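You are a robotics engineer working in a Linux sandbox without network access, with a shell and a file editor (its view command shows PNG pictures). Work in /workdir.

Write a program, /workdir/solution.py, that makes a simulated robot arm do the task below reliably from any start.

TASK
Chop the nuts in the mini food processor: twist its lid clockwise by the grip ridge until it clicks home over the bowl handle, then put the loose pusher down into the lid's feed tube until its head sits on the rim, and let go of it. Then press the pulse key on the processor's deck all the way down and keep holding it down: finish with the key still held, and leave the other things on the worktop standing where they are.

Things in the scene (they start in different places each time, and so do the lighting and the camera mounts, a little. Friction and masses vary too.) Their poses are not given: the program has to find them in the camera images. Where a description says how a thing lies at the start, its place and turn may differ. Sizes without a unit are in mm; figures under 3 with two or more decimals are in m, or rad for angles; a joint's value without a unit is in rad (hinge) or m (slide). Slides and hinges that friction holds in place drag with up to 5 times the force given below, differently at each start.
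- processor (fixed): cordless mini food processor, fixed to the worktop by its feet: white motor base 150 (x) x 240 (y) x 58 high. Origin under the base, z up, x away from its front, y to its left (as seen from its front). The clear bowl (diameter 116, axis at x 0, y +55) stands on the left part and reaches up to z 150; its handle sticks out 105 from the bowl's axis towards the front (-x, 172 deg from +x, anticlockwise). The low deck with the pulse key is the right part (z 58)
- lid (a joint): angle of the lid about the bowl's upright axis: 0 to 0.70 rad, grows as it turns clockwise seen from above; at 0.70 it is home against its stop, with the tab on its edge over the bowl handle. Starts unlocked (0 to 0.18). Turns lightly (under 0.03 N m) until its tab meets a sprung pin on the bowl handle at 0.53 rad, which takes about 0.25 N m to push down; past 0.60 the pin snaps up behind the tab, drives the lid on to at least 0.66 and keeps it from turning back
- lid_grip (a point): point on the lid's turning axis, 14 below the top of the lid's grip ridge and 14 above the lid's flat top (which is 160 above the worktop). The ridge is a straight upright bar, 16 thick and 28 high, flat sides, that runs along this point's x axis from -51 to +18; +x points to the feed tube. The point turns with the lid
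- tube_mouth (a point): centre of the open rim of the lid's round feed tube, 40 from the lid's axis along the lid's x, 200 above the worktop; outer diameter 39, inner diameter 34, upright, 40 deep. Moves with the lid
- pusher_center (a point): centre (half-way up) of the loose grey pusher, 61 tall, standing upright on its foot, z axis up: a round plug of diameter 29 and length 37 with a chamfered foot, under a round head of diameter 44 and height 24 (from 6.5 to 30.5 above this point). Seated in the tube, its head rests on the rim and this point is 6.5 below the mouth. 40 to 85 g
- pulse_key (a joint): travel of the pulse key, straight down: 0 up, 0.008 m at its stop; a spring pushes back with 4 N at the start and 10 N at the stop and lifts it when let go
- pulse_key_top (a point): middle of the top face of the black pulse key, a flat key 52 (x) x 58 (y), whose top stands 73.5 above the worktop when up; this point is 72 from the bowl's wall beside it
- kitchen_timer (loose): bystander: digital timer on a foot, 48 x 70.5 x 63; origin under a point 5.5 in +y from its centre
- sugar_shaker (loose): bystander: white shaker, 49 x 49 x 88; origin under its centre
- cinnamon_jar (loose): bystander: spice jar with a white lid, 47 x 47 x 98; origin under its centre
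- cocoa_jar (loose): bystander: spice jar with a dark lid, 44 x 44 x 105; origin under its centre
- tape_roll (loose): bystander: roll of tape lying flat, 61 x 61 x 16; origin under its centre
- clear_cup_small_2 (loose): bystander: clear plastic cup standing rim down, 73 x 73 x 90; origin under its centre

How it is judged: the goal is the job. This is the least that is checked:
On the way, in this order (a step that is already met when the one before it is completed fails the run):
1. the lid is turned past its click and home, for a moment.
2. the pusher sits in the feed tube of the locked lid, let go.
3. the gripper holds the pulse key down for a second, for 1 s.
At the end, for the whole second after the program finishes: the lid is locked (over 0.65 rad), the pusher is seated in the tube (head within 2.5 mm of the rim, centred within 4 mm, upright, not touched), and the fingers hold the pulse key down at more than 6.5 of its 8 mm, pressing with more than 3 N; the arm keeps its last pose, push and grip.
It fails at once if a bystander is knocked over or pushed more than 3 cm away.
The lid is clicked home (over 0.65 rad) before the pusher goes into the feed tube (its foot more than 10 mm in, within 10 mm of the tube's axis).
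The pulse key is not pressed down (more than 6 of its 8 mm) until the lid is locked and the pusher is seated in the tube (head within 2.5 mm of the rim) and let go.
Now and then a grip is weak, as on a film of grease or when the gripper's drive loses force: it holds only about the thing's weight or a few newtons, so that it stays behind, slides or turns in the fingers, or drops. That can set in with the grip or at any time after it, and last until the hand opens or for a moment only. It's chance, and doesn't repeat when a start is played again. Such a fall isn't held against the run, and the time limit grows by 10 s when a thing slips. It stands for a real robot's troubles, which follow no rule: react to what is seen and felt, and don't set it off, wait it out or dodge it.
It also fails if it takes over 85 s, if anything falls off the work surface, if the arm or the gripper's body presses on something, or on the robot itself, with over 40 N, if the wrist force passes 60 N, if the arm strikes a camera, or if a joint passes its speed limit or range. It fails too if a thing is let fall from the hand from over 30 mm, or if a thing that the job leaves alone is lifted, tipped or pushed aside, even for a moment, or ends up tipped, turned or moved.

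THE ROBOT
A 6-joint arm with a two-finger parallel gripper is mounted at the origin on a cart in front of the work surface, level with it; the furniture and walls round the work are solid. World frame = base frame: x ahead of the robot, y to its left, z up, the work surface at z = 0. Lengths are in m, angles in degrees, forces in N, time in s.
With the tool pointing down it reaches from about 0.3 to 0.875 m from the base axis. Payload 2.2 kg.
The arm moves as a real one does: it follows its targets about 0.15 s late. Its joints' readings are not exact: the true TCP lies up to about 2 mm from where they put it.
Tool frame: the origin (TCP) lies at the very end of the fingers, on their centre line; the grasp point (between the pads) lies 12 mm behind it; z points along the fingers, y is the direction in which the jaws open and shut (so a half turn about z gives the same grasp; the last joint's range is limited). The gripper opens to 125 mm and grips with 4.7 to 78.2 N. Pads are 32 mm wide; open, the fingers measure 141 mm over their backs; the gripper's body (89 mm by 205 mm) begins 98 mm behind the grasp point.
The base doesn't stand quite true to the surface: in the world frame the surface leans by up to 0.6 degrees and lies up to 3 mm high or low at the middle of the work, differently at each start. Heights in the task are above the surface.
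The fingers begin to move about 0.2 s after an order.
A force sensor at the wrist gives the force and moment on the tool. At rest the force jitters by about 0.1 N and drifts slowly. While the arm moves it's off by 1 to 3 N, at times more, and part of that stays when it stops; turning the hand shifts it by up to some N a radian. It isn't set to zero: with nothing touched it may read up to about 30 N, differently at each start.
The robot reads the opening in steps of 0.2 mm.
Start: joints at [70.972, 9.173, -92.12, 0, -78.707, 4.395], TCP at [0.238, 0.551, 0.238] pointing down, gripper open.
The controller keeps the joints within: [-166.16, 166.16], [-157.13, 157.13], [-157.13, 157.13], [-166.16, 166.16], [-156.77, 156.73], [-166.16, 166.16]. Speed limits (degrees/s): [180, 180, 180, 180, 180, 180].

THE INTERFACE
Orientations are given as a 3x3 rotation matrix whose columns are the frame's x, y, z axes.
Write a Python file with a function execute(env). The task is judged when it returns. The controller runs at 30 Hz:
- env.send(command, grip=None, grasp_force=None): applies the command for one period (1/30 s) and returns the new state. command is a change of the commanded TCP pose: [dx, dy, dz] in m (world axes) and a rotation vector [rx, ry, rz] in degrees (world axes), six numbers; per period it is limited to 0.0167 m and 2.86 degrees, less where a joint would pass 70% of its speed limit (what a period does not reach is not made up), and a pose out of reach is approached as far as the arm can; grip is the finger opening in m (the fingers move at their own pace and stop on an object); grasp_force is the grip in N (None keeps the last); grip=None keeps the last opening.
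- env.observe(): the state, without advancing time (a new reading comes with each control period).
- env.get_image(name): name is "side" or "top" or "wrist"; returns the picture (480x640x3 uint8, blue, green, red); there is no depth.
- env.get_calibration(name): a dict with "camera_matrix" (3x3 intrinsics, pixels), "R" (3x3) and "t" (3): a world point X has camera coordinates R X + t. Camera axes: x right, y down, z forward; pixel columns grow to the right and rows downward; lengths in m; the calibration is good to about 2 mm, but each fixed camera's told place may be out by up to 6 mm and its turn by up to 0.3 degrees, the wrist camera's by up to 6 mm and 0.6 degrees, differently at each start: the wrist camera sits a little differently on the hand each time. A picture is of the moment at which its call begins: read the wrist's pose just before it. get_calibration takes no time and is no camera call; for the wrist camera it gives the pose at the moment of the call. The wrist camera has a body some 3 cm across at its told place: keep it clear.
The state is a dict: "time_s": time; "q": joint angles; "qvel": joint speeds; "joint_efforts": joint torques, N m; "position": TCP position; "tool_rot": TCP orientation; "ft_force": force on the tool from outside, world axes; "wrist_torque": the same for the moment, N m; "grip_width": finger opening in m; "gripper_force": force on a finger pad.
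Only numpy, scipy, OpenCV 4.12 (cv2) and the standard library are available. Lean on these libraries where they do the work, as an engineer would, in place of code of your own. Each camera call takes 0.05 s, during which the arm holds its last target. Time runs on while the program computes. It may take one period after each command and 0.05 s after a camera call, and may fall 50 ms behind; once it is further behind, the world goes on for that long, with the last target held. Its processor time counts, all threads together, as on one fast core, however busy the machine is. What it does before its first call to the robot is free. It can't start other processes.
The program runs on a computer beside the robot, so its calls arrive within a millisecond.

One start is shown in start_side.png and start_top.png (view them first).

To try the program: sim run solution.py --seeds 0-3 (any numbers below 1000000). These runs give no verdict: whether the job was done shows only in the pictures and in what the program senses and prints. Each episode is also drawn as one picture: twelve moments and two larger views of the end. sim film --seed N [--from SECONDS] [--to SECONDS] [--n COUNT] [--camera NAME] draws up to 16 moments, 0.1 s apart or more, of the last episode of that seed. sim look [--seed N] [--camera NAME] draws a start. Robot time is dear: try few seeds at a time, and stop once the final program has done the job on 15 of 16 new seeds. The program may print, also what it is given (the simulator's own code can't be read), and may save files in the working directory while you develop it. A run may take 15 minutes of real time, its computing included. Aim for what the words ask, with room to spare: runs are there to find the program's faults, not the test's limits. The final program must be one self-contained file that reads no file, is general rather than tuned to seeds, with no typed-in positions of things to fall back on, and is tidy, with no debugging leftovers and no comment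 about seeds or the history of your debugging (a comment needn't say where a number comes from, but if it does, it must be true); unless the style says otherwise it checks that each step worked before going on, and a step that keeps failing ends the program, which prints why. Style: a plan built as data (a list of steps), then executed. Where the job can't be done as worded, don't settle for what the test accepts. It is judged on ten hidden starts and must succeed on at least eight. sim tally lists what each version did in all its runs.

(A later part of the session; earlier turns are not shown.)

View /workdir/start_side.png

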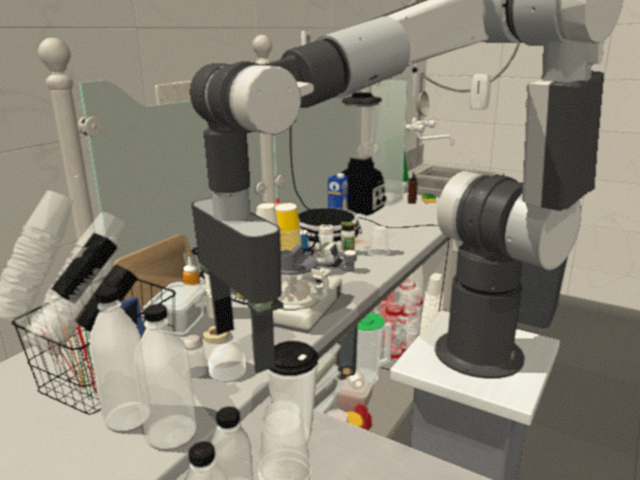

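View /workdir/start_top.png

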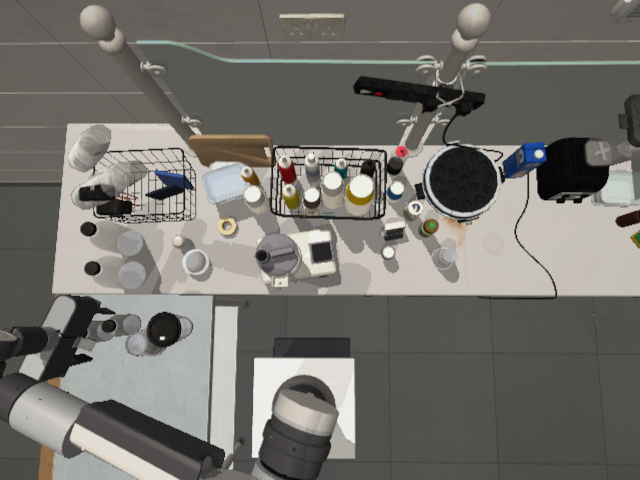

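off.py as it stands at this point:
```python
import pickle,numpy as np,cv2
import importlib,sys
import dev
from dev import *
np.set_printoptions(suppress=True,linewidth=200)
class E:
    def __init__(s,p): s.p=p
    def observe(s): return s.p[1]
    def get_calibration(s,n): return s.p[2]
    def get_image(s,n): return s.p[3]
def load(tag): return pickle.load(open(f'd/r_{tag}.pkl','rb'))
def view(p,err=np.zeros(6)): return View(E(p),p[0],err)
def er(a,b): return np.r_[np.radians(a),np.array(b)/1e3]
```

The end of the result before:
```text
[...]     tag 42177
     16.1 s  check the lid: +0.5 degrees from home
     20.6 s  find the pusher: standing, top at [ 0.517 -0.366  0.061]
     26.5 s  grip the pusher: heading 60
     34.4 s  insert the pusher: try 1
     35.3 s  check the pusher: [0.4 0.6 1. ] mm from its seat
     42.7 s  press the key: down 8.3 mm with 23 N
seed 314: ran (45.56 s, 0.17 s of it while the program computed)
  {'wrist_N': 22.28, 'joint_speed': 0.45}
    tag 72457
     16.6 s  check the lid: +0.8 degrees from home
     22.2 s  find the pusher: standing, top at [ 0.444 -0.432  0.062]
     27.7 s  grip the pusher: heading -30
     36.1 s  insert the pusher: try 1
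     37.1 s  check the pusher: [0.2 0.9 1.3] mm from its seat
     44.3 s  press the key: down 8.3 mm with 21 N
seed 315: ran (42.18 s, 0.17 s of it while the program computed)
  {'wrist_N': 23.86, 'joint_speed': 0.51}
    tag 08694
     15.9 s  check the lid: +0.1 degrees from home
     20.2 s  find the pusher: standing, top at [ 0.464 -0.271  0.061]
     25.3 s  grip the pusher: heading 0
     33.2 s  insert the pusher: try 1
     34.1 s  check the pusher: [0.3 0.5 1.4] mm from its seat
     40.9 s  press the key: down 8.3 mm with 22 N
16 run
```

```bash
cd /workdir; python3 - <<'E'
from off import *
import glob
for f in sorted(glob.glob('d/r_*.pkl')):
    log,pics=load(f[4:9])
    w=np.array([s['grip_width'] for _,_,s in log]);g=np.array([s['gripper_force'] for _,_,s in log]);q=np.array([s['q'] for _,_,s in log])
    def inner(m): 
        from scipy.ndimage import binary_erosion
        return binary_erosion(m,iterations=6)
    P=inner(abs(w-.0432)<.0008);L=inner(abs(w-.016)<.002)
    V=[view(p) for p in pics[6:9]]
    # mounting error from the survey views
    top=pics[0];sc,l,k=spot_processor(view(top));S=Survey();yaw=bearing(l-k)-90
    for n,p in (('lid',l),('key',k)): S.expect(n,p,p[2])
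    S.expect('tube',spot_tube(view(top),l),.2)
    for p in pics[1:4]:
        v=view(p,S.error)
        for n,o,a,b in (('lid',LID,.7,.008),('key',rectangle(KEY_HALF,yaw),1.5,.2),('tube',BORE,.5,.04)):
            s=sight(v,o,S.points[n],.022)
            if s.share>.7: S.add(n,v,s,a,b)
        S.solve()
    V=[view(p,S.error) for p in pics[6:9]];xy=V[1].camera.centre[:2]-[.06,0]
    c=without_specks(np.vstack([stereo_cloud(V[1],v,xy,S.floor) for v in V[::2]]))
    s=log[np.argmax(P)][2];c=c[np.linalg.norm(c[:,:2]-s['position'][:2],axis=1)>.030]
    d=np.sort(clearances(c,s['position'],s['tool_rot']))
    print(f[4:9],'pusher F',g[P].min().round(1),'lid F',g[L].min().round(1),'clear mm',(d[[0,20,100]]*1e3).round(),'qmax',abs(q).max(0).round(), 'procscore',round(sc,2))
E
```

View /workdir/pics/film_56_313.png

```text
07070 pusher F 30.0 lid F 45.0 clear mm [71. 73. 81.] qmax [ 71.  24. 134.   2.  92.  95.] procscore 1.49
08694 pusher F 30.0 lid F 45.0 clear mm [ 2. 29. 36.] qmax [ 71.  22. 132.   2.  93.  94.] procscore 1.45
21606 pusher F 30.0 lid F 45.0 clear mm [18. 23. 25.] qmax [ 71.  23. 134.   5.  91. 109.] procscore 1.37
22612 pusher F 30.0 lid F 45.0 clear mm [ 0.  8. 11.] qmax [ 71.  23. 133.   6.  91. 111.] procscore 1.37
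22898 pusher F 30.0 lid F 45.0 clear mm [22. 34. 40.] qmax [ 71.  20. 125.   7.  93. 121.] procscore 1.51
34799 pusher F 11.7 lid F 45.0 clear mm [22. 23. 27.] qmax [ 71.  29. 133.   6.  91. 113.] procscore 1.41
42177 pusher F 30.0 lid F 44.9 clear mm [22. 23. 24.] qmax [ 71.  26. 136.   3.  92. 103.] procscore 1.39
57042 pusher F 30.0 lid F 44.9 clear mm [92. 94. 96.] qmax [ 71.  22. 133.   5.  91. 109.] procscore 1.43
65386 pusher F 30.0 lid F 45.0 clear mm [74. 75. 85.] qmax [ 71.  20. 131.   6.  91. 112.] procscore 1.34
72457 pusher F 30.0 lid F 45.0 clear mm [ 0. 21. 24.] qmax [ 71.  22. 132.   4.  91. 107.] procscore 1.3
72975 pusher F 30.0 lid F 45.0 clear mm [ 6. 28. 32.] qmax [ 71.  21. 130.   3.  92. 115.] procscore 1.48
80158 pusher F 30.0 lid F 45.0 clear mm [83. 87. 89.] qmax [ 71.  20. 128.   6.  93. 114.] procscore 1.55
88460 pusher F 5.1 lid F 45.0 clear mm [52. 53. 55.] qmax [ 71.  22. 128.   6.  93. 115.] procscore 1.56
92759 pusher F 30.0 lid F 45.0 clear mm [23. 26. 29.] qmax [ 71.  22. 132.   2.  93.  97.] procscore 1.31
94012 pusher F 30.0 lid F 45.0 clear mm [19. 29. 30.] qmax [ 71.  26. 136.   4.  92. 107.] procscore 1.47
97939 pusher F 30.0 lid F 45.0 clear mm [ 1. 20. 22.] qmax [ 71.  24. 134.   2.  93.  96.] procscore 1.42
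```

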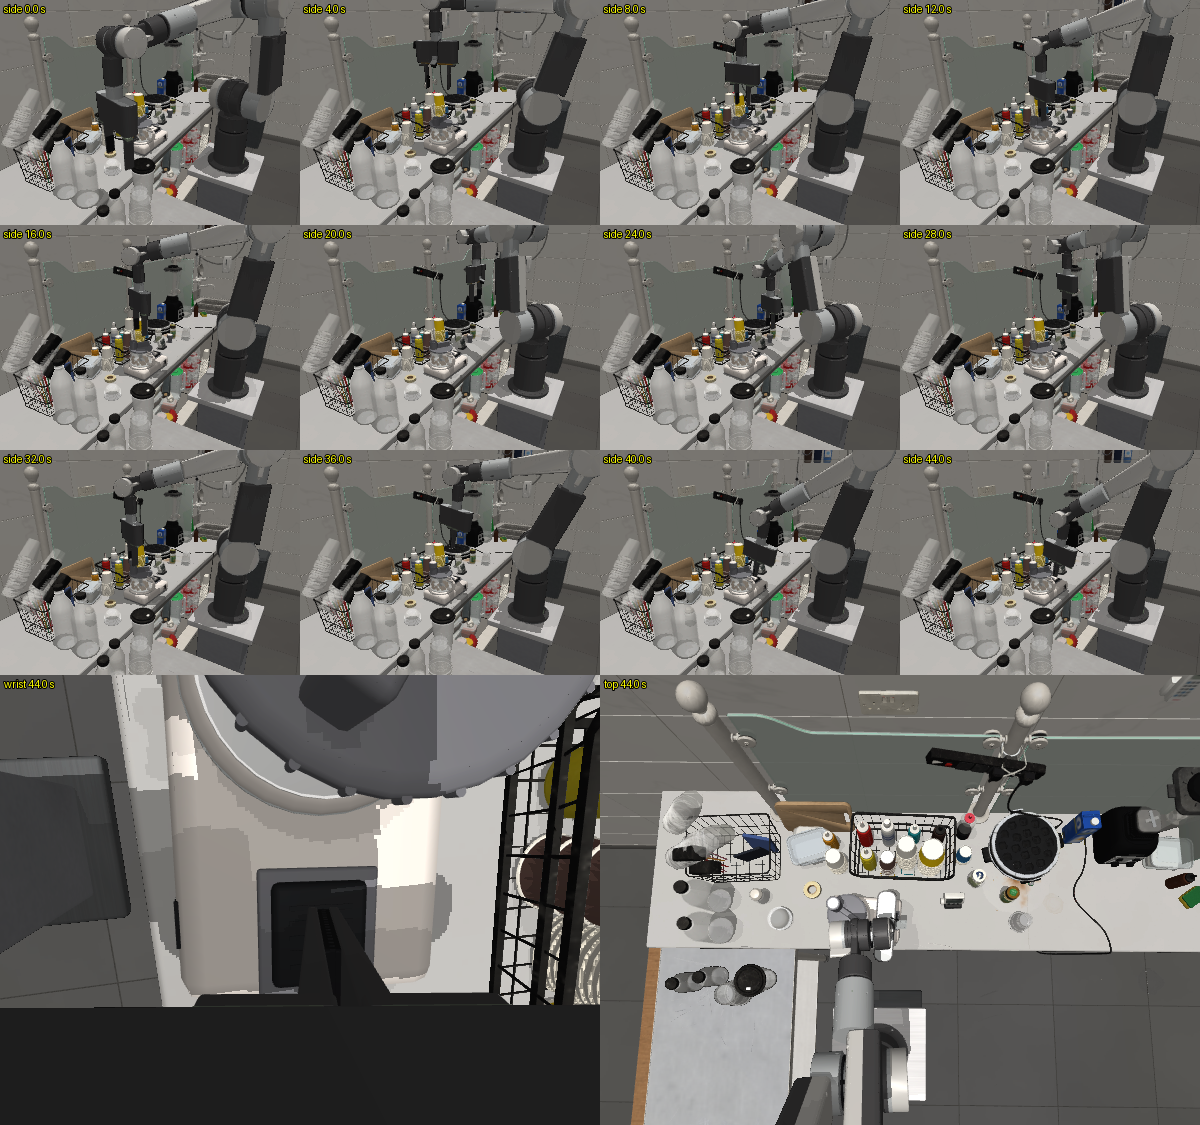

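```bash
cd /workdir; python3 - <<'E'
from off import *
for t in ('34799','88460'):
    log,pics=load(t);print(t)
    for c,k,s in log:
        if abs(s['grip_width']-.0432)<.002 and abs(s['gripper_force']-30)>1: print(round(s['time_s'],2),(s['position']*1e3).round(1),round(s['grip_width']*1e3,1),round(s['gripper_force'],1),k)
    for p in pics[10:]:
        v=view(p);tr=[sight(v,DISC,p[1]['position']+[0,0,u],.012) for u in (.03,.015,0)];se=max(tr,key=lambda s:s.share-abs(s.scale-1))
        print('  pic',round(p[1]['time_s'],1),(p[1]['tool_rot'].T@(se.by_size(v)-p[1]['position'])*1e3).round(1),round(se.share,2))
import glob
for f in sorted(glob.glob('d/r_*.pkl')):
    log,pics=load(f[4:9]);r=[]
    for p in pics[10:14]:
        v=view(p);tr=[sight(v,DISC,p[1]['position']+[0,0,u],.012) for u in (.03,.015,0)];se=max(tr,key=lambda s:s.share-abs(s.scale-1))
        r.append(((p[1]['tool_rot'].T@(se.by_size(v)-p[1]['position'])*1e3)[2].round(1),round(se.share,2)))
    print(f[4:9],np.array(r).T.tolist())
E
```

```text
34799
8.7 [489.7 135.6 216.2] 45.1 0.0 {}
8.73 [489.9 136.8 215.7] 45.1 0.0 {}
8.77 [490.2 137.5 215.6] 45.1 0.0 {}
8.8 [490.5 137.9 215.7] 45.1 0.0 {}
8.83 [490.7 138.  215.9] 44.9 0.0 {}
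8.87 [490.8 138.1 215.8] 44.9 0.0 {}
8.9 [490.8 138.  215.7] 44.9 0.0 {}
8.93 [490.8 138.  215.7] 44.9 0.0 {}
8.97 [490.8 138.1 215.7] 44.9 0.0 {}
9.0 [490.9 138.1 215.7] 44.9 0.0 {}
9.03 [490.9 138.  215.7] 44.9 0.0 {}
9.07 [490.8 138.  215.5] 44.9 0.0 {}
9.1 [490.7 138.  215.4] 44.9 0.0 {}
9.13 [490.7 138.  215.4] 44.9 0.0 {}
9.17 [490.8 138.  215.3] 44.9 0.0 {}
9.2 [491.  138.1 215.1] 44.9 0.0 {}
9.23 [491.2 138.2 214.4] 44.9 0.0 {}
9.27 [491.4 138.2 213.2] 44.9 0.0 {}
9.3 [491.2 138.2 211.5] 44.9 0.0 {}
9.33 [491.  138.1 209.5] 44.9 0.0 {}
9.37 [490.7 138.  207.4] 44.9 0.0 {}
9.4 [490.5 138.  205.3] 44.9 0.0 {}
9.43 [490.4 137.9 203.2] 44.9 0.0 {}
9.47 [490.4 137.9 201.2] 44.9 0.0 {}
9.5 [490.4 137.9 199.3] 44.9 0.0 {}
9.53 [490.4 137.9 197.3] 44.9 0.0 {}
9.57 [490.4 137.9 195.3] 44.9 0.0 {}
9.6 [490.5 137.9 193.4] 44.9 0.0 {}
9.63 [490.5 137.9 191.5] 44.9 0.0 {}
9.67 [490.5 137.9 189.5] 44.9 0.0 {}
9.7 [490.6 137.9 187.5] 44.9 0.0 {}
9.73 [490.6 138.  185.6] 44.9 0.0 {}
9.77 [490.6 138.  183.6] 44.9 0.0 {}
9.8 [490.6 137.9 181.6] 44.9 0.0 {}
9.83 [490.6 138.  179.7] 44.9 0.0 {}
9.87 [490.6 138.  177.7] 44.9 0.0 {}
9.9 [490.6 137.9 175.7] 44.9 0.0 {}
9.93 [490.6 138.  173.7] 44.9 0.0 {}
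9.97 [490.5 137.9 171.8] 44.9 0.0 {}
10.0 [490.3 137.8 170.2] 44.9 0.0 {}
10.03 [490.  137.7 168.9] 44.9 0.0 {}
10.07 [489.9 137.7 168.2] 44.9 0.0 {}
10.1 [490.1 137.8 167.9] 44.9 0.0 {}
10.13 [490.3 137.9 167.8] 44.9 0.0 {}
10.17 [490.6 137.9 167.9] 44.9 0.0 {}
10.2 [490.8 138.  168. ] 44.9 0.0 {}
10.23 [490.8 138.  168. ] 44.9 0.0 {}
10.27 [490.7 138.1 167.9] 44.9 0.0 {}
10.3 [490.7 138.2 167.9] 44.9 0.0 {}
10.33 [490.7 138.2 167.9] 44.9 0.0 {}
10.37 [490.8 138.2 168. ] 44.9 0.0 {}
10.4 [490.9 138.2 168. ] 44.9 0.0 {}
10.43 [490.8 138.3 167.9] 44.9 0.0 {'grip': 0.0, 'grasp_force': None}
10.47 [490.8 138.2 167.9] 44.9 0.0 {}
10.5 [490.7 138.2 167.8] 44.9 0.0 {}
10.53 [490.7 138.2 167.8] 44.9 0.0 {}
10.57 [490.6 138.2 167.7] 44.9 0.0 {}
10.6 [490.5 138.2 167.7] 44.9 0.0 {}
10.63 [490.6 138.2 167.7] 41.8 0.0 {}
13.97 [483.  142.9 168.2] 42.0 0.0 {}
14.0 [482.9 143.1 168.1] 43.5 0.0 {}
14.03 [482.9 143.2 168.3] 44.3 0.0 {}
14.07 [483.4 143.  168.6] 44.7 0.0 {}
14.1 [483.5 142.7 168.6] 44.9 0.0 {}
14.13 [483.3 142.6 168.4] 44.9 0.0 {}
14.17 [483.2 142.5 168.3] 44.9 0.0 {}
14.2 [483.2 142.4 168.2] 44.9 0.0 {}
14.23 [483.2 142.3 168.3] 44.9 0.0 {}
14.27 [483.3 142.2 168.3] 44.9 0.0 {}
14.3 [483.3 142.2 168.3] 44.9 0.0 {}
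14.33 [483.2 142.1 168.3] 44.9 0.0 {}
14.37 [482.5 141.8 168.4] 44.9 0.0 {}
14.4 [481.2 141.3 169.3] 44.9 0.0 {}
14.43 [480.1 140.9 171.3] 44.9 0.0 {}
14.47 [479.8 140.8 175.1] 44.9 0.0 {}
14.5 [480.2 140.9 180.5] 44.9 0.0 {}
14.53 [481.1 141.2 187.1] 44.9 0.0 {}
14.57 [482.1 141.5 194.3] 44.9 0.0 {}
14.6 [482.9 141.7 201.5] 44.9 0.0 {}
14.63 [483.5 141.9 208.3] 44.9 0.0 {}
14.67 [484.  142.  214.4] 44.9 0.0 {}
14.7 [484.4 142.2 219.4] 44.9 0.0 {}
14.73 [484.6 142.2 223.3] 44.9 0.0 {}
14.77 [484.6 142.3 226. ] 44.9 0.0 {'grip': 0.1}
14.8 [484.3 142.2 227.6] 44.9 0.0 {}
14.83 [483.8 142.  228.2] 44.9 0.0 {}
14.87 [483.3 141.8 228.4] 44.9 0.0 {}
14.9 [482.8 141.5 228.3] 44.9 0.0 {}
14.93 [482.3 141.  228.4] 44.9 0.0 {}
26.73 [ 528.6 -410.4   32.2] 43.5 16.4 {}
26.77 [ 528.6 -410.4   32.2] 43.7 13.0 {}
26.8 [ 528.6 -410.4   32.1] 43.7 12.2 {}
26.83 [ 528.6 -410.4   32.1] 43.7 12.1 {}
26.87 [ 528.6 -410.4   32.2] 43.7 12.0 {}
26.9 [ 528.  -410.    32.5] 43.5 11.7 {}
26.93 [ 527.  -409.3   33.5] 43.3 12.0 {}
26.97 [ 526.4 -408.9   35.3] 43.3 12.0 {}
27.0 [ 526.3 -408.7   37.8] 43.3 12.0 {}
27.03 [ 526.6 -409.    40.7] 43.3 12.0 {}
27.07 [ 527.4 -409.5   43.9] 43.3 12.0 {}
27.1 [ 528.2 -410.1   47. ] 43.3 12.0 {}
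27.13 [ 529.  -410.7   49.4] 43.3 12.0 {}
27.17 [ 529.5 -410.9   50.9] 43.3 12.0 {}
27.2 [ 529.5 -411.    51.7] 43.3 12.0 {}
27.23 [ 529.1 -410.7   51.8] 43.3 12.0 {}
27.27 [ 528.6 -410.4   51.6] 43.3 12.0 {}
27.3 [ 528.3 -410.1   51.3] 43.3 12.0 {}
27.33 [ 528.1 -410.    51.3] 43.3 12.0 {}
27.37 [ 528.2 -410.1   51.5] 43.3 12.0 {}
27.4 [ 528.4 -410.2   51.7] 43.3 12.0 {}
27.43 [ 528.5 -410.3   51.8] 43.3 12.0 {}
27.47 [ 528.4 -410.2   51.7] 43.3 12.0 {}
27.5 [ 528.2 -410.1   51.4] 43.3 12.0 {}
27.53 [ 528.1 -410.    51.4] 43.3 12.0 {}
27.57 [ 528.1 -410.    51.4] 43.3 12.0 {}
27.6 [ 528.2 -410.1   51.7] 43.3 12.0 {}
27.63 [ 528.3 -410.2   51.7] 43.3 12.0 {}
27.67 [ 528.2 -410.1   51.6] 43.3 12.0 {}
27.75 [ 528.1 -410.    51.4] 43.3 12.0 {}
27.78 [ 528.1 -410.1   51.5] 43.3 12.0 {}
27.82 [ 528.3 -410.1   51.7] 43.3 12.0 {}
27.85 [ 528.2 -410.1   51.8] 43.3 12.0 {}
27.88 [ 527.9 -409.9   52. ] 43.3 12.0 {}
27.92 [ 527.4 -409.5   52.8] 43.3 12.0 {}
27.95 [ 526.7 -409.1   54.6] 43.3 12.0 {}
27.98 [ 526.1 -408.7   57.8] 43.3 12.0 {}
28.02 [ 525.9 -408.5   62.7] 43.3 12.0 {}
28.05 [ 526.1 -408.6   69.4] 43.3 12.0 {}
28.08 [ 526.6 -409.    77.5] 43.3 12.0 {}
28.12 [ 527.4 -409.5   86.7] 43.3 12.0 {}
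28.15 [ 528.1 -410.    96.4] 43.3 12.0 {}
28.18 [ 528.6 -410.3  106.3] 43.3 12.0 {}
28.22 [ 528.9 -410.5  116.2] 43.3 12.0 {}
28.25 [ 529.  -410.6  126.1] 43.3 12.0 {}
28.28 [ 529.1 -410.6  135.9] 43.3 12.0 {}
28.32 [ 529.1 -410.6  145.9] 43.3 12.0 {}
28.35 [ 529.1 -410.6  155.7] 43.3 12.0 {}
28.38 [ 529.1 -410.6  165.6] 43.3 12.0 {}
28.42 [ 529.1 -410.6  175.6] 43.3 12.0 {}
28.45 [ 529.1 -410.6  185.5] 43.3 12.0 {}
28.48 [ 529.  -410.5  195.4] 43.3 12.0 {}
28.52 [ 529.  -410.5  205.3] 43.3 12.0 {}
28.55 [ 529.1 -410.6  215.1] 43.3 12.0 {}
28.58 [ 529.3 -410.7  224.7] 43.3 12.0 {}
28.62 [ 529.5 -410.9  233.6] 43.3 12.0 {}
28.65 [ 529.8 -411.2  241.7] 43.3 12.0 {}
28.68 [ 530.1 -411.4  248.5] 43.3 12.0 {}
28.72 [ 530.3 -411.5  253.7] 43.3 12.0 {}
28.75 [ 530.3 -411.5  257.3] 43.3 12.0 {}
28.78 [ 530.  -411.3  259.2] 43.3 12.0 {}
28.82 [ 529.5 -410.9  259.7] 43.3 12.0 {}
28.85 [ 528.8 -410.4  259.4] 43.3 12.0 {}
28.88 [ 528.  -409.8  258.8] 43.3 12.0 {}
28.92 [ 527.6 -409.1  258.6] 43.3 12.0 {}
28.95 [ 527.4 -407.1  258.7] 43.3 12.0 {}
28.98 [ 526.8 -403.5  258.9] 43.3 12.0 {}
29.02 [ 526.5 -398.1  259. ] 43.3 12.0 {}
29.05 [ 526.4 -391.4  259.1] 43.3 12.0 {}
29.08 [ 526.4 -383.5  259.2] 43.3 12.0 {}
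29.12 [ 526.5 -374.9  259.5] 43.3 12.0 {}
29.15 [ 526.5 -365.8  259.9] 43.3 12.0 {}
29.18 [ 526.6 -356.4  260.3] 43.3 12.0 {}
29.22 [ 526.5 -346.8  260.6] 43.3 12.0 {}
29.25 [ 526.5 -337.   260.9] 43.3 12.0 {}
29.28 [ 526.4 -327.2  261.1] 43.3 12.0 {}
29.32 [ 526.3 -317.4  261.2] 43.3 12.0 {}
29.35 [ 526.1 -307.5  261.3] 43.3 12.0 {}
29.38 [ 526.  -297.7  261.4] 43.3 12.0 {}
29.42 [ 525.8 -287.8  261.5] 43.3 12.0 {}
29.45 [ 525.6 -277.9  261.5] 43.3 12.0 {}
29.48 [ 525.4 -268.1  261.6] 43.3 12.0 {}
29.52 [ 525.2 -258.3  261.6] 43.3 12.0 {}
29.55 [ 525.1 -248.4  261.7] 43.3 12.0 {}
29.58 [ 524.9 -238.5  261.7] 43.3 12.0 {}
29.62 [ 524.7 -228.7  261.7] 43.3 12.0 {}
29.65 [ 524.5 -218.9  261.8] 43.3 12.0 {}
29.68 [ 524.3 -209.1  261.8] 43.3 12.0 {}
29.72 [ 524.1 -199.2  261.8] 43.3 12.0 {}
29.75 [ 523.9 -189.4  261.8] 43.3 12.0 {}
29.78 [ 523.7 -179.6  261.9] 43.3 12.0 {}
29.82 [ 523.5 -169.7  261.9] 43.3 12.0 {}
29.85 [ 523.3 -159.9  261.9] 43.3 12.0 {}
29.88 [ 523.1 -150.1  261.9] 43.3 12.0 {}
29.92 [ 522.9 -140.2  262. ] 43.3 12.0 {}
29.95 [ 522.7 -130.4  262. ] 43.3 12.0 {}
29.98 [ 522.6 -120.6  262. ] 43.3 12.0 {}
30.02 [ 522.4 -110.8  262. ] 43.3 12.0 {}
30.05 [ 522.2 -101.   262. ] 43.3 12.0 {}
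30.08 [522.1 -91.1 262.1] 43.3 12.0 {}
30.12 [521.9 -81.3 262. ] 43.3 12.0 {}
30.15 [521.7 -71.5 262. ] 43.3 12.0 {}
30.18 [521.6 -61.7 262.1] 43.3 12.0 {}
30.22 [521.4 -51.8 262.1] 43.3 12.0 {}
30.25 [521.3 -42.  262.1] 43.3 12.0 {}
30.28 [521.2 -32.2 262.1] 43.3 12.0 {}
30.32 [521.  -22.4 262.1] 43.3 12.0 {}
30.35 [520.8 -12.5 262.1] 43.3 12.0 {}
30.38 [520.6  -2.7 262.1] 43.3 12.0 {}
30.42 [520.4   7.1 262.1] 43.3 12.0 {}
30.45 [520.3  17.  262.1] 43.3 12.0 {}
30.48 [520.   26.7 262. ] 43.3 12.0 {}
30.52 [519.2  36.5 261.9] 43.3 12.0 {}
30.55 [518.7  46.3 261.7] 43.3 12.0 {}
30.58 [518.3  56.1 261.4] 43.3 12.0 {}
30.62 [517.9  65.8 261.2] 43.3 12.0 {}
30.65 [517.6  75.6 261.2] 43.3 12.0 {}
30.68 [517.5  85.4 261.3] 43.3 12.0 {}
30.72 [517.4  95.2 261.4] 43.3 12.0 {}
30.75 [517.1 105.  261.3] 43.3 12.0 {}
30.78 [516.9 114.7 261.3] 43.3 12.0 {}
30.82 [516.7 124.5 261.3] 43.3 12.0 {}
30.85 [516.5 134.2 261.3] 43.3 12.0 {}
30.88 [516.3 143.5 261.3] 43.3 12.0 {}
30.92 [516.1 152.1 261.2] 43.3 12.0 {}
30.95 [515.8 159.7 261.1] 43.3 12.0 {}
30.98 [515.6 166.1 261. ] 43.3 12.0 {}
31.02 [515.4 171.1 260.9] 43.3 12.0 {}
31.05 [515.3 174.6 260.9] 43.3 12.0 {}
31.08 [515.4 176.9 260.8] 43.3 12.0 {}
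31.12 [515.6 178.2 260.7] 43.3 12.0 {}
31.15 [515.7 178.9 260.6] 43.3 12.0 {}
31.18 [515.9 179.3 260.5] 43.3 12.0 {}
31.22 [516.  179.4 260.4] 43.3 12.0 {}
31.25 [516.2 179.4 260.4] 43.3 12.0 {}
31.28 [516.4 179.4 260.4] 43.3 12.0 {}
31.32 [516.5 179.5 260.3] 43.3 12.0 {}
31.35 [516.7 179.7 260.3] 43.3 12.0 {}
31.38 [516.8 179.7 260.3] 43.3 12.0 {}
31.42 [516.9 179.7 260.3] 43.3 12.0 {}
31.45 [517.  179.7 260.3] 43.3 12.0 {}
31.48 [517.  179.8 260.2] 43.3 12.0 {}
31.57 [517.1 180.1 260.2] 43.3 12.0 {}
31.6 [517.1 180.1 260.2] 43.3 12.0 {}
31.63 [517.2 180.2 260.1] 43.3 12.0 {}
31.67 [517.3 180.3 260.1] 43.3 12.0 {}
31.7 [517.8 180.6 259.9] 43.3 12.0 {}
31.73 [518.5 181.1 259.6] 43.3 12.0 {}
31.77 [519.3 181.5 258.5] 43.3 12.0 {}
31.8 [519.5 181.7 256.5] 43.3 12.0 {}
31.83 [519.2 181.8 253.5] 43.3 12.0 {}
31.87 [518.5 181.7 249.9] 43.3 12.0 {}
31.9 [517.6 181.5 246.5] 43.3 12.0 {}
31.93 [516.9 181.3 243.7] 43.3 12.0 {}
31.97 [516.5 181.2 241.8] 43.3 12.0 {}
32.0 [516.4 181.2 240.8] 43.3 12.0 {}
32.03 [516.7 181.3 240.5] 43.3 12.0 {}
32.07 [517.  181.5 240.5] 43.3 12.0 {}
32.1 [517.3 181.6 240.7] 43.3 12.0 {}
32.13 [517.5 181.7 240.8] 43.3 12.0 {}
32.17 [517.5 181.7 240.6] 43.3 12.0 {}
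32.2 [517.4 181.7 240.5] 43.3 12.0 {}
32.23 [517.4 181.7 240.5] 43.3 12.0 {}
32.27 [517.5 181.7 240.5] 43.3 12.0 {}
32.3 [517.5 181.7 240.5] 43.3 12.0 {}
32.33 [517.5 181.7 240.4] 43.3 12.0 {}
32.37 [517.4 181.7 240.4] 43.3 12.0 {}
32.4 [517.4 181.7 240.3] 43.3 12.0 {}
32.43 [517.3 181.6 240.3] 43.3 12.0 {}
32.47 [517.3 181.6 240.2] 43.3 12.0 {}
32.5 [517.3 181.6 240.2] 43.3 12.0 {}
32.53 [517.5 181.7 240. ] 43.3 12.0 {}
32.57 [517.5 181.7 239.7] 43.3 12.0 {}
32.6 [517.5 181.7 239.2] 43.3 12.0 {}
32.63 [517.5 181.7 238.6] 43.3 12.0 {}
32.67 [517.4 181.7 237.9] 43.3 12.0 {}
32.7 [517.4 181.7 237.1] 43.3 12.0 {}
32.73 [517.3 181.6 236.2] 43.3 12.0 {}
32.77 [517.2 181.6 235.3] 43.3 12.0 {}
32.8 [517.2 181.6 234.4] 43.3 12.0 {}
32.83 [517.2 181.6 233.6] 43.3 12.0 {}
32.87 [517.2 181.6 232.7] 43.3 12.0 {}
32.9 [517.2 181.6 231.9] 43.3 12.0 {}
32.93 [517.2 181.6 231.1] 43.3 12.0 {}
32.97 [517.2 181.6 230.3] 43.3 12.0 {}
33.0 [517.2 181.6 229.4] 43.3 12.0 {}
33.03 [517.2 181.6 228.6] 43.3 12.0 {}
33.07 [517.2 181.6 227.8] 43.3 12.0 {}
33.1 [517.2 181.6 227. ] 43.3 12.0 {}
33.13 [517.2 181.6 226.2] 43.3 12.0 {}
33.17 [517.2 181.6 225.5] 43.3 12.0 {}
33.2 [517.2 181.6 224.8] 43.3 12.0 {}
33.23 [517.3 181.6 224. ] 43.3 12.0 {}
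33.27 [517.4 181.7 223.2] 43.3 12.0 {}
33.3 [517.5 181.7 222.2] 43.3 12.0 {}
33.33 [517.5 181.7 221. ] 43.3 12.0 {}
33.37 [517.4 181.7 219.7] 43.3 12.0 {}
33.4 [517.3 181.6 218.4] 43.3 12.0 {}
33.43 [517.2 181.6 217. ] 43.3 12.0 {}
33.47 [517.2 181.6 215.7] 43.3 12.0 {}
33.5 [517.2 181.6 214.4] 43.3 12.0 {}
33.53 [517.2 181.6 213.1] 43.3 12.0 {}
33.57 [517.2 181.6 211.8] 43.3 12.0 {}
33.6 [517.2 181.6 210.6] 43.3 12.0 {}
33.63 [517.2 181.6 209.3] 43.3 12.0 {}
33.67 [517.2 181.6 208. ] 43.3 12.0 {}
33.7 [517.2 181.6 206.7] 43.3 12.0 {}
33.73 [517.2 181.6 205.4] 43.3 12.0 {}
33.77 [517.1 181.6 204.3] 43.3 12.0 {}
33.8 [516.9 181.5 203.3] 43.3 12.0 {}
33.83 [516.8 181.4 202.6] 43.3 12.0 {}
33.87 [516.8 181.4 202.3] 43.3 12.0 {}
33.9 [517.  181.5 202.2] 43.3 12.0 {}
33.93 [517.2 181.6 202.2] 43.3 12.0 {}
33.97 [517.4 181.7 202.3] 43.3 12.0 {}
34.0 [517.5 181.7 202.2] 43.3 12.0 {}
34.03 [517.5 181.7 201.9] 43.3 12.0 {}
34.07 [517.5 181.7 201.6] 43.3 12.0 {}
34.1 [517.4 181.7 201.2] 43.3 12.0 {}
34.13 [517.3 181.7 200.9] 43.3 12.0 {}
34.17 [517.3 181.6 200.5] 43.3 12.0 {}
34.2 [517.3 181.6 200.1] 43.3 12.0 {}
34.23 [517.3 181.6 199.8] 43.3 12.0 {}
34.27 [517.3 181.6 199.4] 43.3 12.0 {}
34.3 [517.3 181.6 199.1] 43.3 12.0 {}
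34.33 [517.3 181.6 198.8] 43.3 12.0 {}
34.37 [517.2 181.6 198.4] 43.3 12.0 {}
34.4 [517.2 181.6 198.1] 43.3 12.0 {}
34.43 [517.3 181.6 197.8] 43.3 12.0 {}
34.47 [517.2 181.6 197.4] 43.3 12.0 {}
34.5 [517.3 181.6 197.1] 43.3 12.0 {}
34.53 [517.2 181.6 196.8] 43.3 12.0 {}
34.57 [517.2 181.6 196.4] 43.3 12.0 {}
34.6 [517.2 181.6 196.1] 43.3 12.0 {}
34.63 [517.3 181.6 195.9] 43.3 12.0 {}
34.67 [517.3 181.7 195.8] 43.3 12.0 {}
34.7 [517.3 181.7 195.5] 43.3 12.0 {}
34.73 [517.4 181.8 195.2] 43.3 12.0 {}
34.77 [517.4 181.8 194.9] 43.3 12.0 {}
34.8 [517.5 181.8 194.5] 43.3 12.0 {}
34.83 [517.4 181.8 194.1] 43.3 12.0 {}
34.87 [517.4 181.8 193.8] 43.3 12.0 {}
34.9 [517.4 181.8 193.4] 43.3 12.0 {}
34.93 [517.4 181.7 193. ] 43.3 12.0 {}
34.97 [517.4 181.7 192.7] 43.3 12.0 {}
35.0 [517.3 181.7 192.4] 43.3 12.0 {}
35.03 [517.3 181.7 192. ] 43.3 12.0 {}
35.07 [517.3 181.7 191.7] 43.3 12.0 {}
  pic 26.6 [ -2.1   2.3 -28.9] 0.81
  pic 27.7 [ -2.2   2.3 -28.5] 0.81
  pic 31.5 [ -2.2   2.3 -28.6] 0.81
  pic 35.1 [ -2.2   2.2 -33.4] 0.8
  pic 37.5 [-11.2  -9.6 -19.7] 0.36
88460
8.0 [454.7  53.9 216.2] 45.1 0.0 {}
8.03 [454.4  54.9 215.6] 45.1 0.0 {}
8.07 [454.4  55.5 215.3] 45.1 0.0 {}
8.1 [454.4  55.8 215.2] 45.1 0.0 {}
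8.13 [454.5  56.  215.1] 44.9 0.0 {}
8.17 [454.5  56.1 214.9] 44.9 0.0 {}
8.2 [454.5  56.1 214.8] 44.9 0.0 {}
8.23 [454.3  56.1 214.7] 44.9 0.0 {}
8.27 [454.3  56.  214.5] 44.9 0.0 {}
8.3 [454.2  56.  214.4] 44.9 0.0 {}
8.33 [454.1  56.  214.3] 44.9 0.0 {}
8.37 [454.   56.  214.3] 44.9 0.0 {}
8.4 [453.9  56.  214.2] 44.9 0.0 {}
8.43 [453.9  56.1 214.1] 44.9 0.0 {}
8.47 [453.8  56.  214.1] 44.9 0.0 {}
8.5 [453.8  56.  214.1] 44.9 0.0 {}
8.53 [453.8  56.1 214.1] 44.9 0.0 {}
8.57 [453.8  56.1 214.1] 44.9 0.0 {}
8.6 [453.7  56.1 214.1] 44.9 0.0 {}
8.63 [453.7  56.2 214.1] 44.9 0.0 {}
8.67 [453.8  56.2 214. ] 44.9 0.0 {}
8.7 [454.   56.3 213.7] 44.9 0.0 {}
8.73 [454.2  56.3 213.1] 44.9 0.0 {}
8.77 [454.4  56.4 212.1] 44.9 0.0 {}
8.8 [454.4  56.5 210.6] 44.9 0.0 {}
8.83 [454.2  56.4 208.7] 44.9 0.0 {}
8.87 [453.9  56.3 206.6] 44.9 0.0 {}
8.9 [453.7  56.3 204.5] 44.9 0.0 {}
8.93 [453.5  56.3 202.4] 44.9 0.0 {}
8.97 [453.5  56.3 200.3] 44.9 0.0 {}
9.0 [453.5  56.3 198.2] 44.9 0.0 {}
9.03 [453.5  56.3 196.3] 44.9 0.0 {}
9.07 [453.5  56.3 194.3] 44.9 0.0 {}
9.1 [453.5  56.2 192.3] 44.9 0.0 {}
9.13 [453.5  56.3 190.3] 44.9 0.0 {}
9.17 [453.6  56.3 188.4] 44.9 0.0 {}
9.2 [453.6  56.3 186.4] 44.9 0.0 {}
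9.23 [453.6  56.3 184.4] 44.9 0.0 {}
9.27 [453.6  56.3 182.4] 44.9 0.0 {}
9.3 [453.6  56.3 180.5] 44.9 0.0 {}
9.33 [453.6  56.3 178.5] 44.9 0.0 {}
9.37 [453.6  56.3 176.5] 44.9 0.0 {}
9.4 [453.6  56.3 174.5] 44.9 0.0 {}
9.43 [453.6  56.3 172.6] 44.9 0.0 {}
9.47 [453.5  56.3 170.7] 44.9 0.0 {}
9.5 [453.2  56.2 169. ] 44.9 0.0 {}
9.53 [453.   56.2 167.8] 44.9 0.0 {}
9.57 [452.9  56.1 167.1] 44.9 0.0 {}
9.6 [453.1  56.2 166.8] 44.9 0.0 {}
9.63 [453.4  56.2 166.7] 44.9 0.0 {}
9.67 [453.6  56.3 166.8] 44.9 0.0 {}
9.7 [453.8  56.3 166.8] 44.9 0.0 {}
9.73 [453.8  56.3 166.8] 44.9 0.0 {}
9.77 [453.8  56.3 166.8] 44.9 0.0 {}
9.8 [453.8  56.3 166.7] 44.9 0.0 {}
9.83 [453.8  56.3 166.7] 44.9 0.0 {}
9.87 [453.9  56.4 166.8] 44.9 0.0 {}
9.9 [453.9  56.4 166.8] 44.9 0.0 {}
9.93 [453.9  56.3 166.8] 44.9 0.0 {'grip': 0.0, 'grasp_force': None}
9.97 [453.9  56.3 166.7] 44.9 0.0 {}
10.0 [453.7  56.3 166.6] 44.9 0.0 {}
10.03 [453.7  56.3 166.6] 44.9 0.0 {}
10.07 [453.6  56.3 166.5] 44.9 0.0 {}
10.1 [453.6  56.3 166.5] 44.9 0.0 {}
10.13 [453.6  56.3 166.5] 41.8 0.0 {}
13.43 [443.7  56.2 166. ] 42.0 0.0 {}
13.47 [444.1  56.4 166.2] 43.5 0.0 {}
13.5 [444.1  56.4 166.2] 44.3 0.0 {}
13.53 [444.1  56.3 166. ] 44.7 0.0 {}
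13.57 [444.1  56.3 165.9] 44.9 0.0 {}
13.6 [444.4  56.5 166. ] 44.9 0.0 {}
13.63 [444.8  56.5 166.2] 44.9 0.0 {}
13.67 [445.   56.5 166.2] 44.9 0.0 {}
13.7 [445.1  56.6 166.1] 44.9 0.0 {}
13.73 [444.9  56.6 166. ] 44.9 0.0 {}
13.77 [445.   56.5 166. ] 44.9 0.0 {}
13.8 [445.1  56.4 166.2] 44.9 0.0 {}
13.83 [445.   56.3 166.8] 44.9 0.0 {}
13.87 [444.5  56.3 168.4] 44.9 0.0 {}
13.9 [444.1  56.1 171.2] 44.9 0.0 {}
13.93 [444.   56.1 175.3] 44.9 0.0 {}
13.97 [444.3  56.2 180.8] 44.9 0.0 {}
14.0 [445.   56.2 187.2] 44.9 0.0 {}
14.03 [445.8  56.3 194.3] 44.9 0.0 {}
14.07 [446.5  56.4 201.4] 44.9 0.0 {}
14.1 [447.1  56.6 208.2] 44.9 0.0 {}
14.13 [447.6  56.6 214.3] 44.9 0.0 {}
14.17 [448.1  56.7 219.5] 44.9 0.0 {}
14.2 [448.3  56.7 223.4] 44.9 0.0 {}
14.23 [448.2  56.7 226.1] 44.9 0.0 {'grip': 0.1}
14.27 [447.9  56.7 227.6] 44.9 0.0 {}
14.3 [447.4  56.5 228.3] 44.9 0.0 {}
14.33 [446.8  56.4 228.5] 44.9 0.0 {}
14.37 [446.3  56.3 228.4] 44.9 0.0 {}
14.4 [445.9  56.1 228.4] 44.9 0.0 {}
26.12 [ 390.6 -471.6   51.2] 43.3 22.4 {}
26.15 [ 390.6 -471.5   51.3] 43.5 7.6 {}
26.18 [ 390.3 -471.2   51.6] 43.5 5.1 {}
  pic 25.1 [ -2.4  -2.3 -26.2] 1.0
  pic 26.0 [ -2.5  -2.3 -26.1] 1.0
  pic 29.8 [ -2.3  -2.3 -23.8] 1.0
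  pic 32.9 [ -2.3  -2.3 -23.8] 1.0
  pic 35.1 [ -5.9  -8.  -31.4] 0.33
07070 [[-28.8, -28.8, -28.8, -28.7], [1.0, 1.0, 0.99, 1.0]]
08694 [[-30.1, -30.1, -30.0, -30.2], [0.86, 0.84, 0.87, 0.86]]
21606 [[-27.5, -27.4, -27.5, -27.4], [0.79, 0.79, 0.8, 0.8]]
22612 [[-29.3, -29.3, -29.2, -29.1], [0.84, 0.84, 0.83, 0.83]]
22898 [[-28.7, -28.7, -29.0, -29.3], [0.78, 0.78, 0.78, 0.78]]
34799 [[-28.9, -28.5, -28.6, -33.4], [0.81, 0.81, 0.81, 0.8]]
42177 [[-28.6, -28.6, -28.6, -28.6], [0.99, 0.99, 1.0, 1.0]]
57042 [[-28.9, -28.9, -28.8, -29.0], [0.92, 0.92, 0.92, 0.92]]
65386 [[-26.4, -26.4, -26.6, -27.0], [1.0, 1.0, 0.99, 1.0]]
72457 [[-29.1, -29.2, -29.3, -29.3], [0.94, 0.94, 0.93, 0.92]]
72975 [[-26.1, -26.1, -26.4, -26.3], [0.97, 0.97, 0.98, 0.98]]
80158 [[-27.0, -27.0, -26.8, -27.2], [0.83, 0.83, 0.83, 0.83]]
88460 [[-26.2, -26.1, -23.8, -23.8], [1.0, 1.0, 1.0, 1.0]]
92759 [[-27.3, -27.3, -27.2, -27.4], [0.83, 0.83, 0.83, 0.83]]
94012 [[-26.5, -26.6, -26.7, -26.5], [0.88, 0.88, 0.87, 0.88]]
97939 [[-27.8, -27.9, -28.2, -27.9], [0.72, 0.72, 0.72, 0.72]]
```

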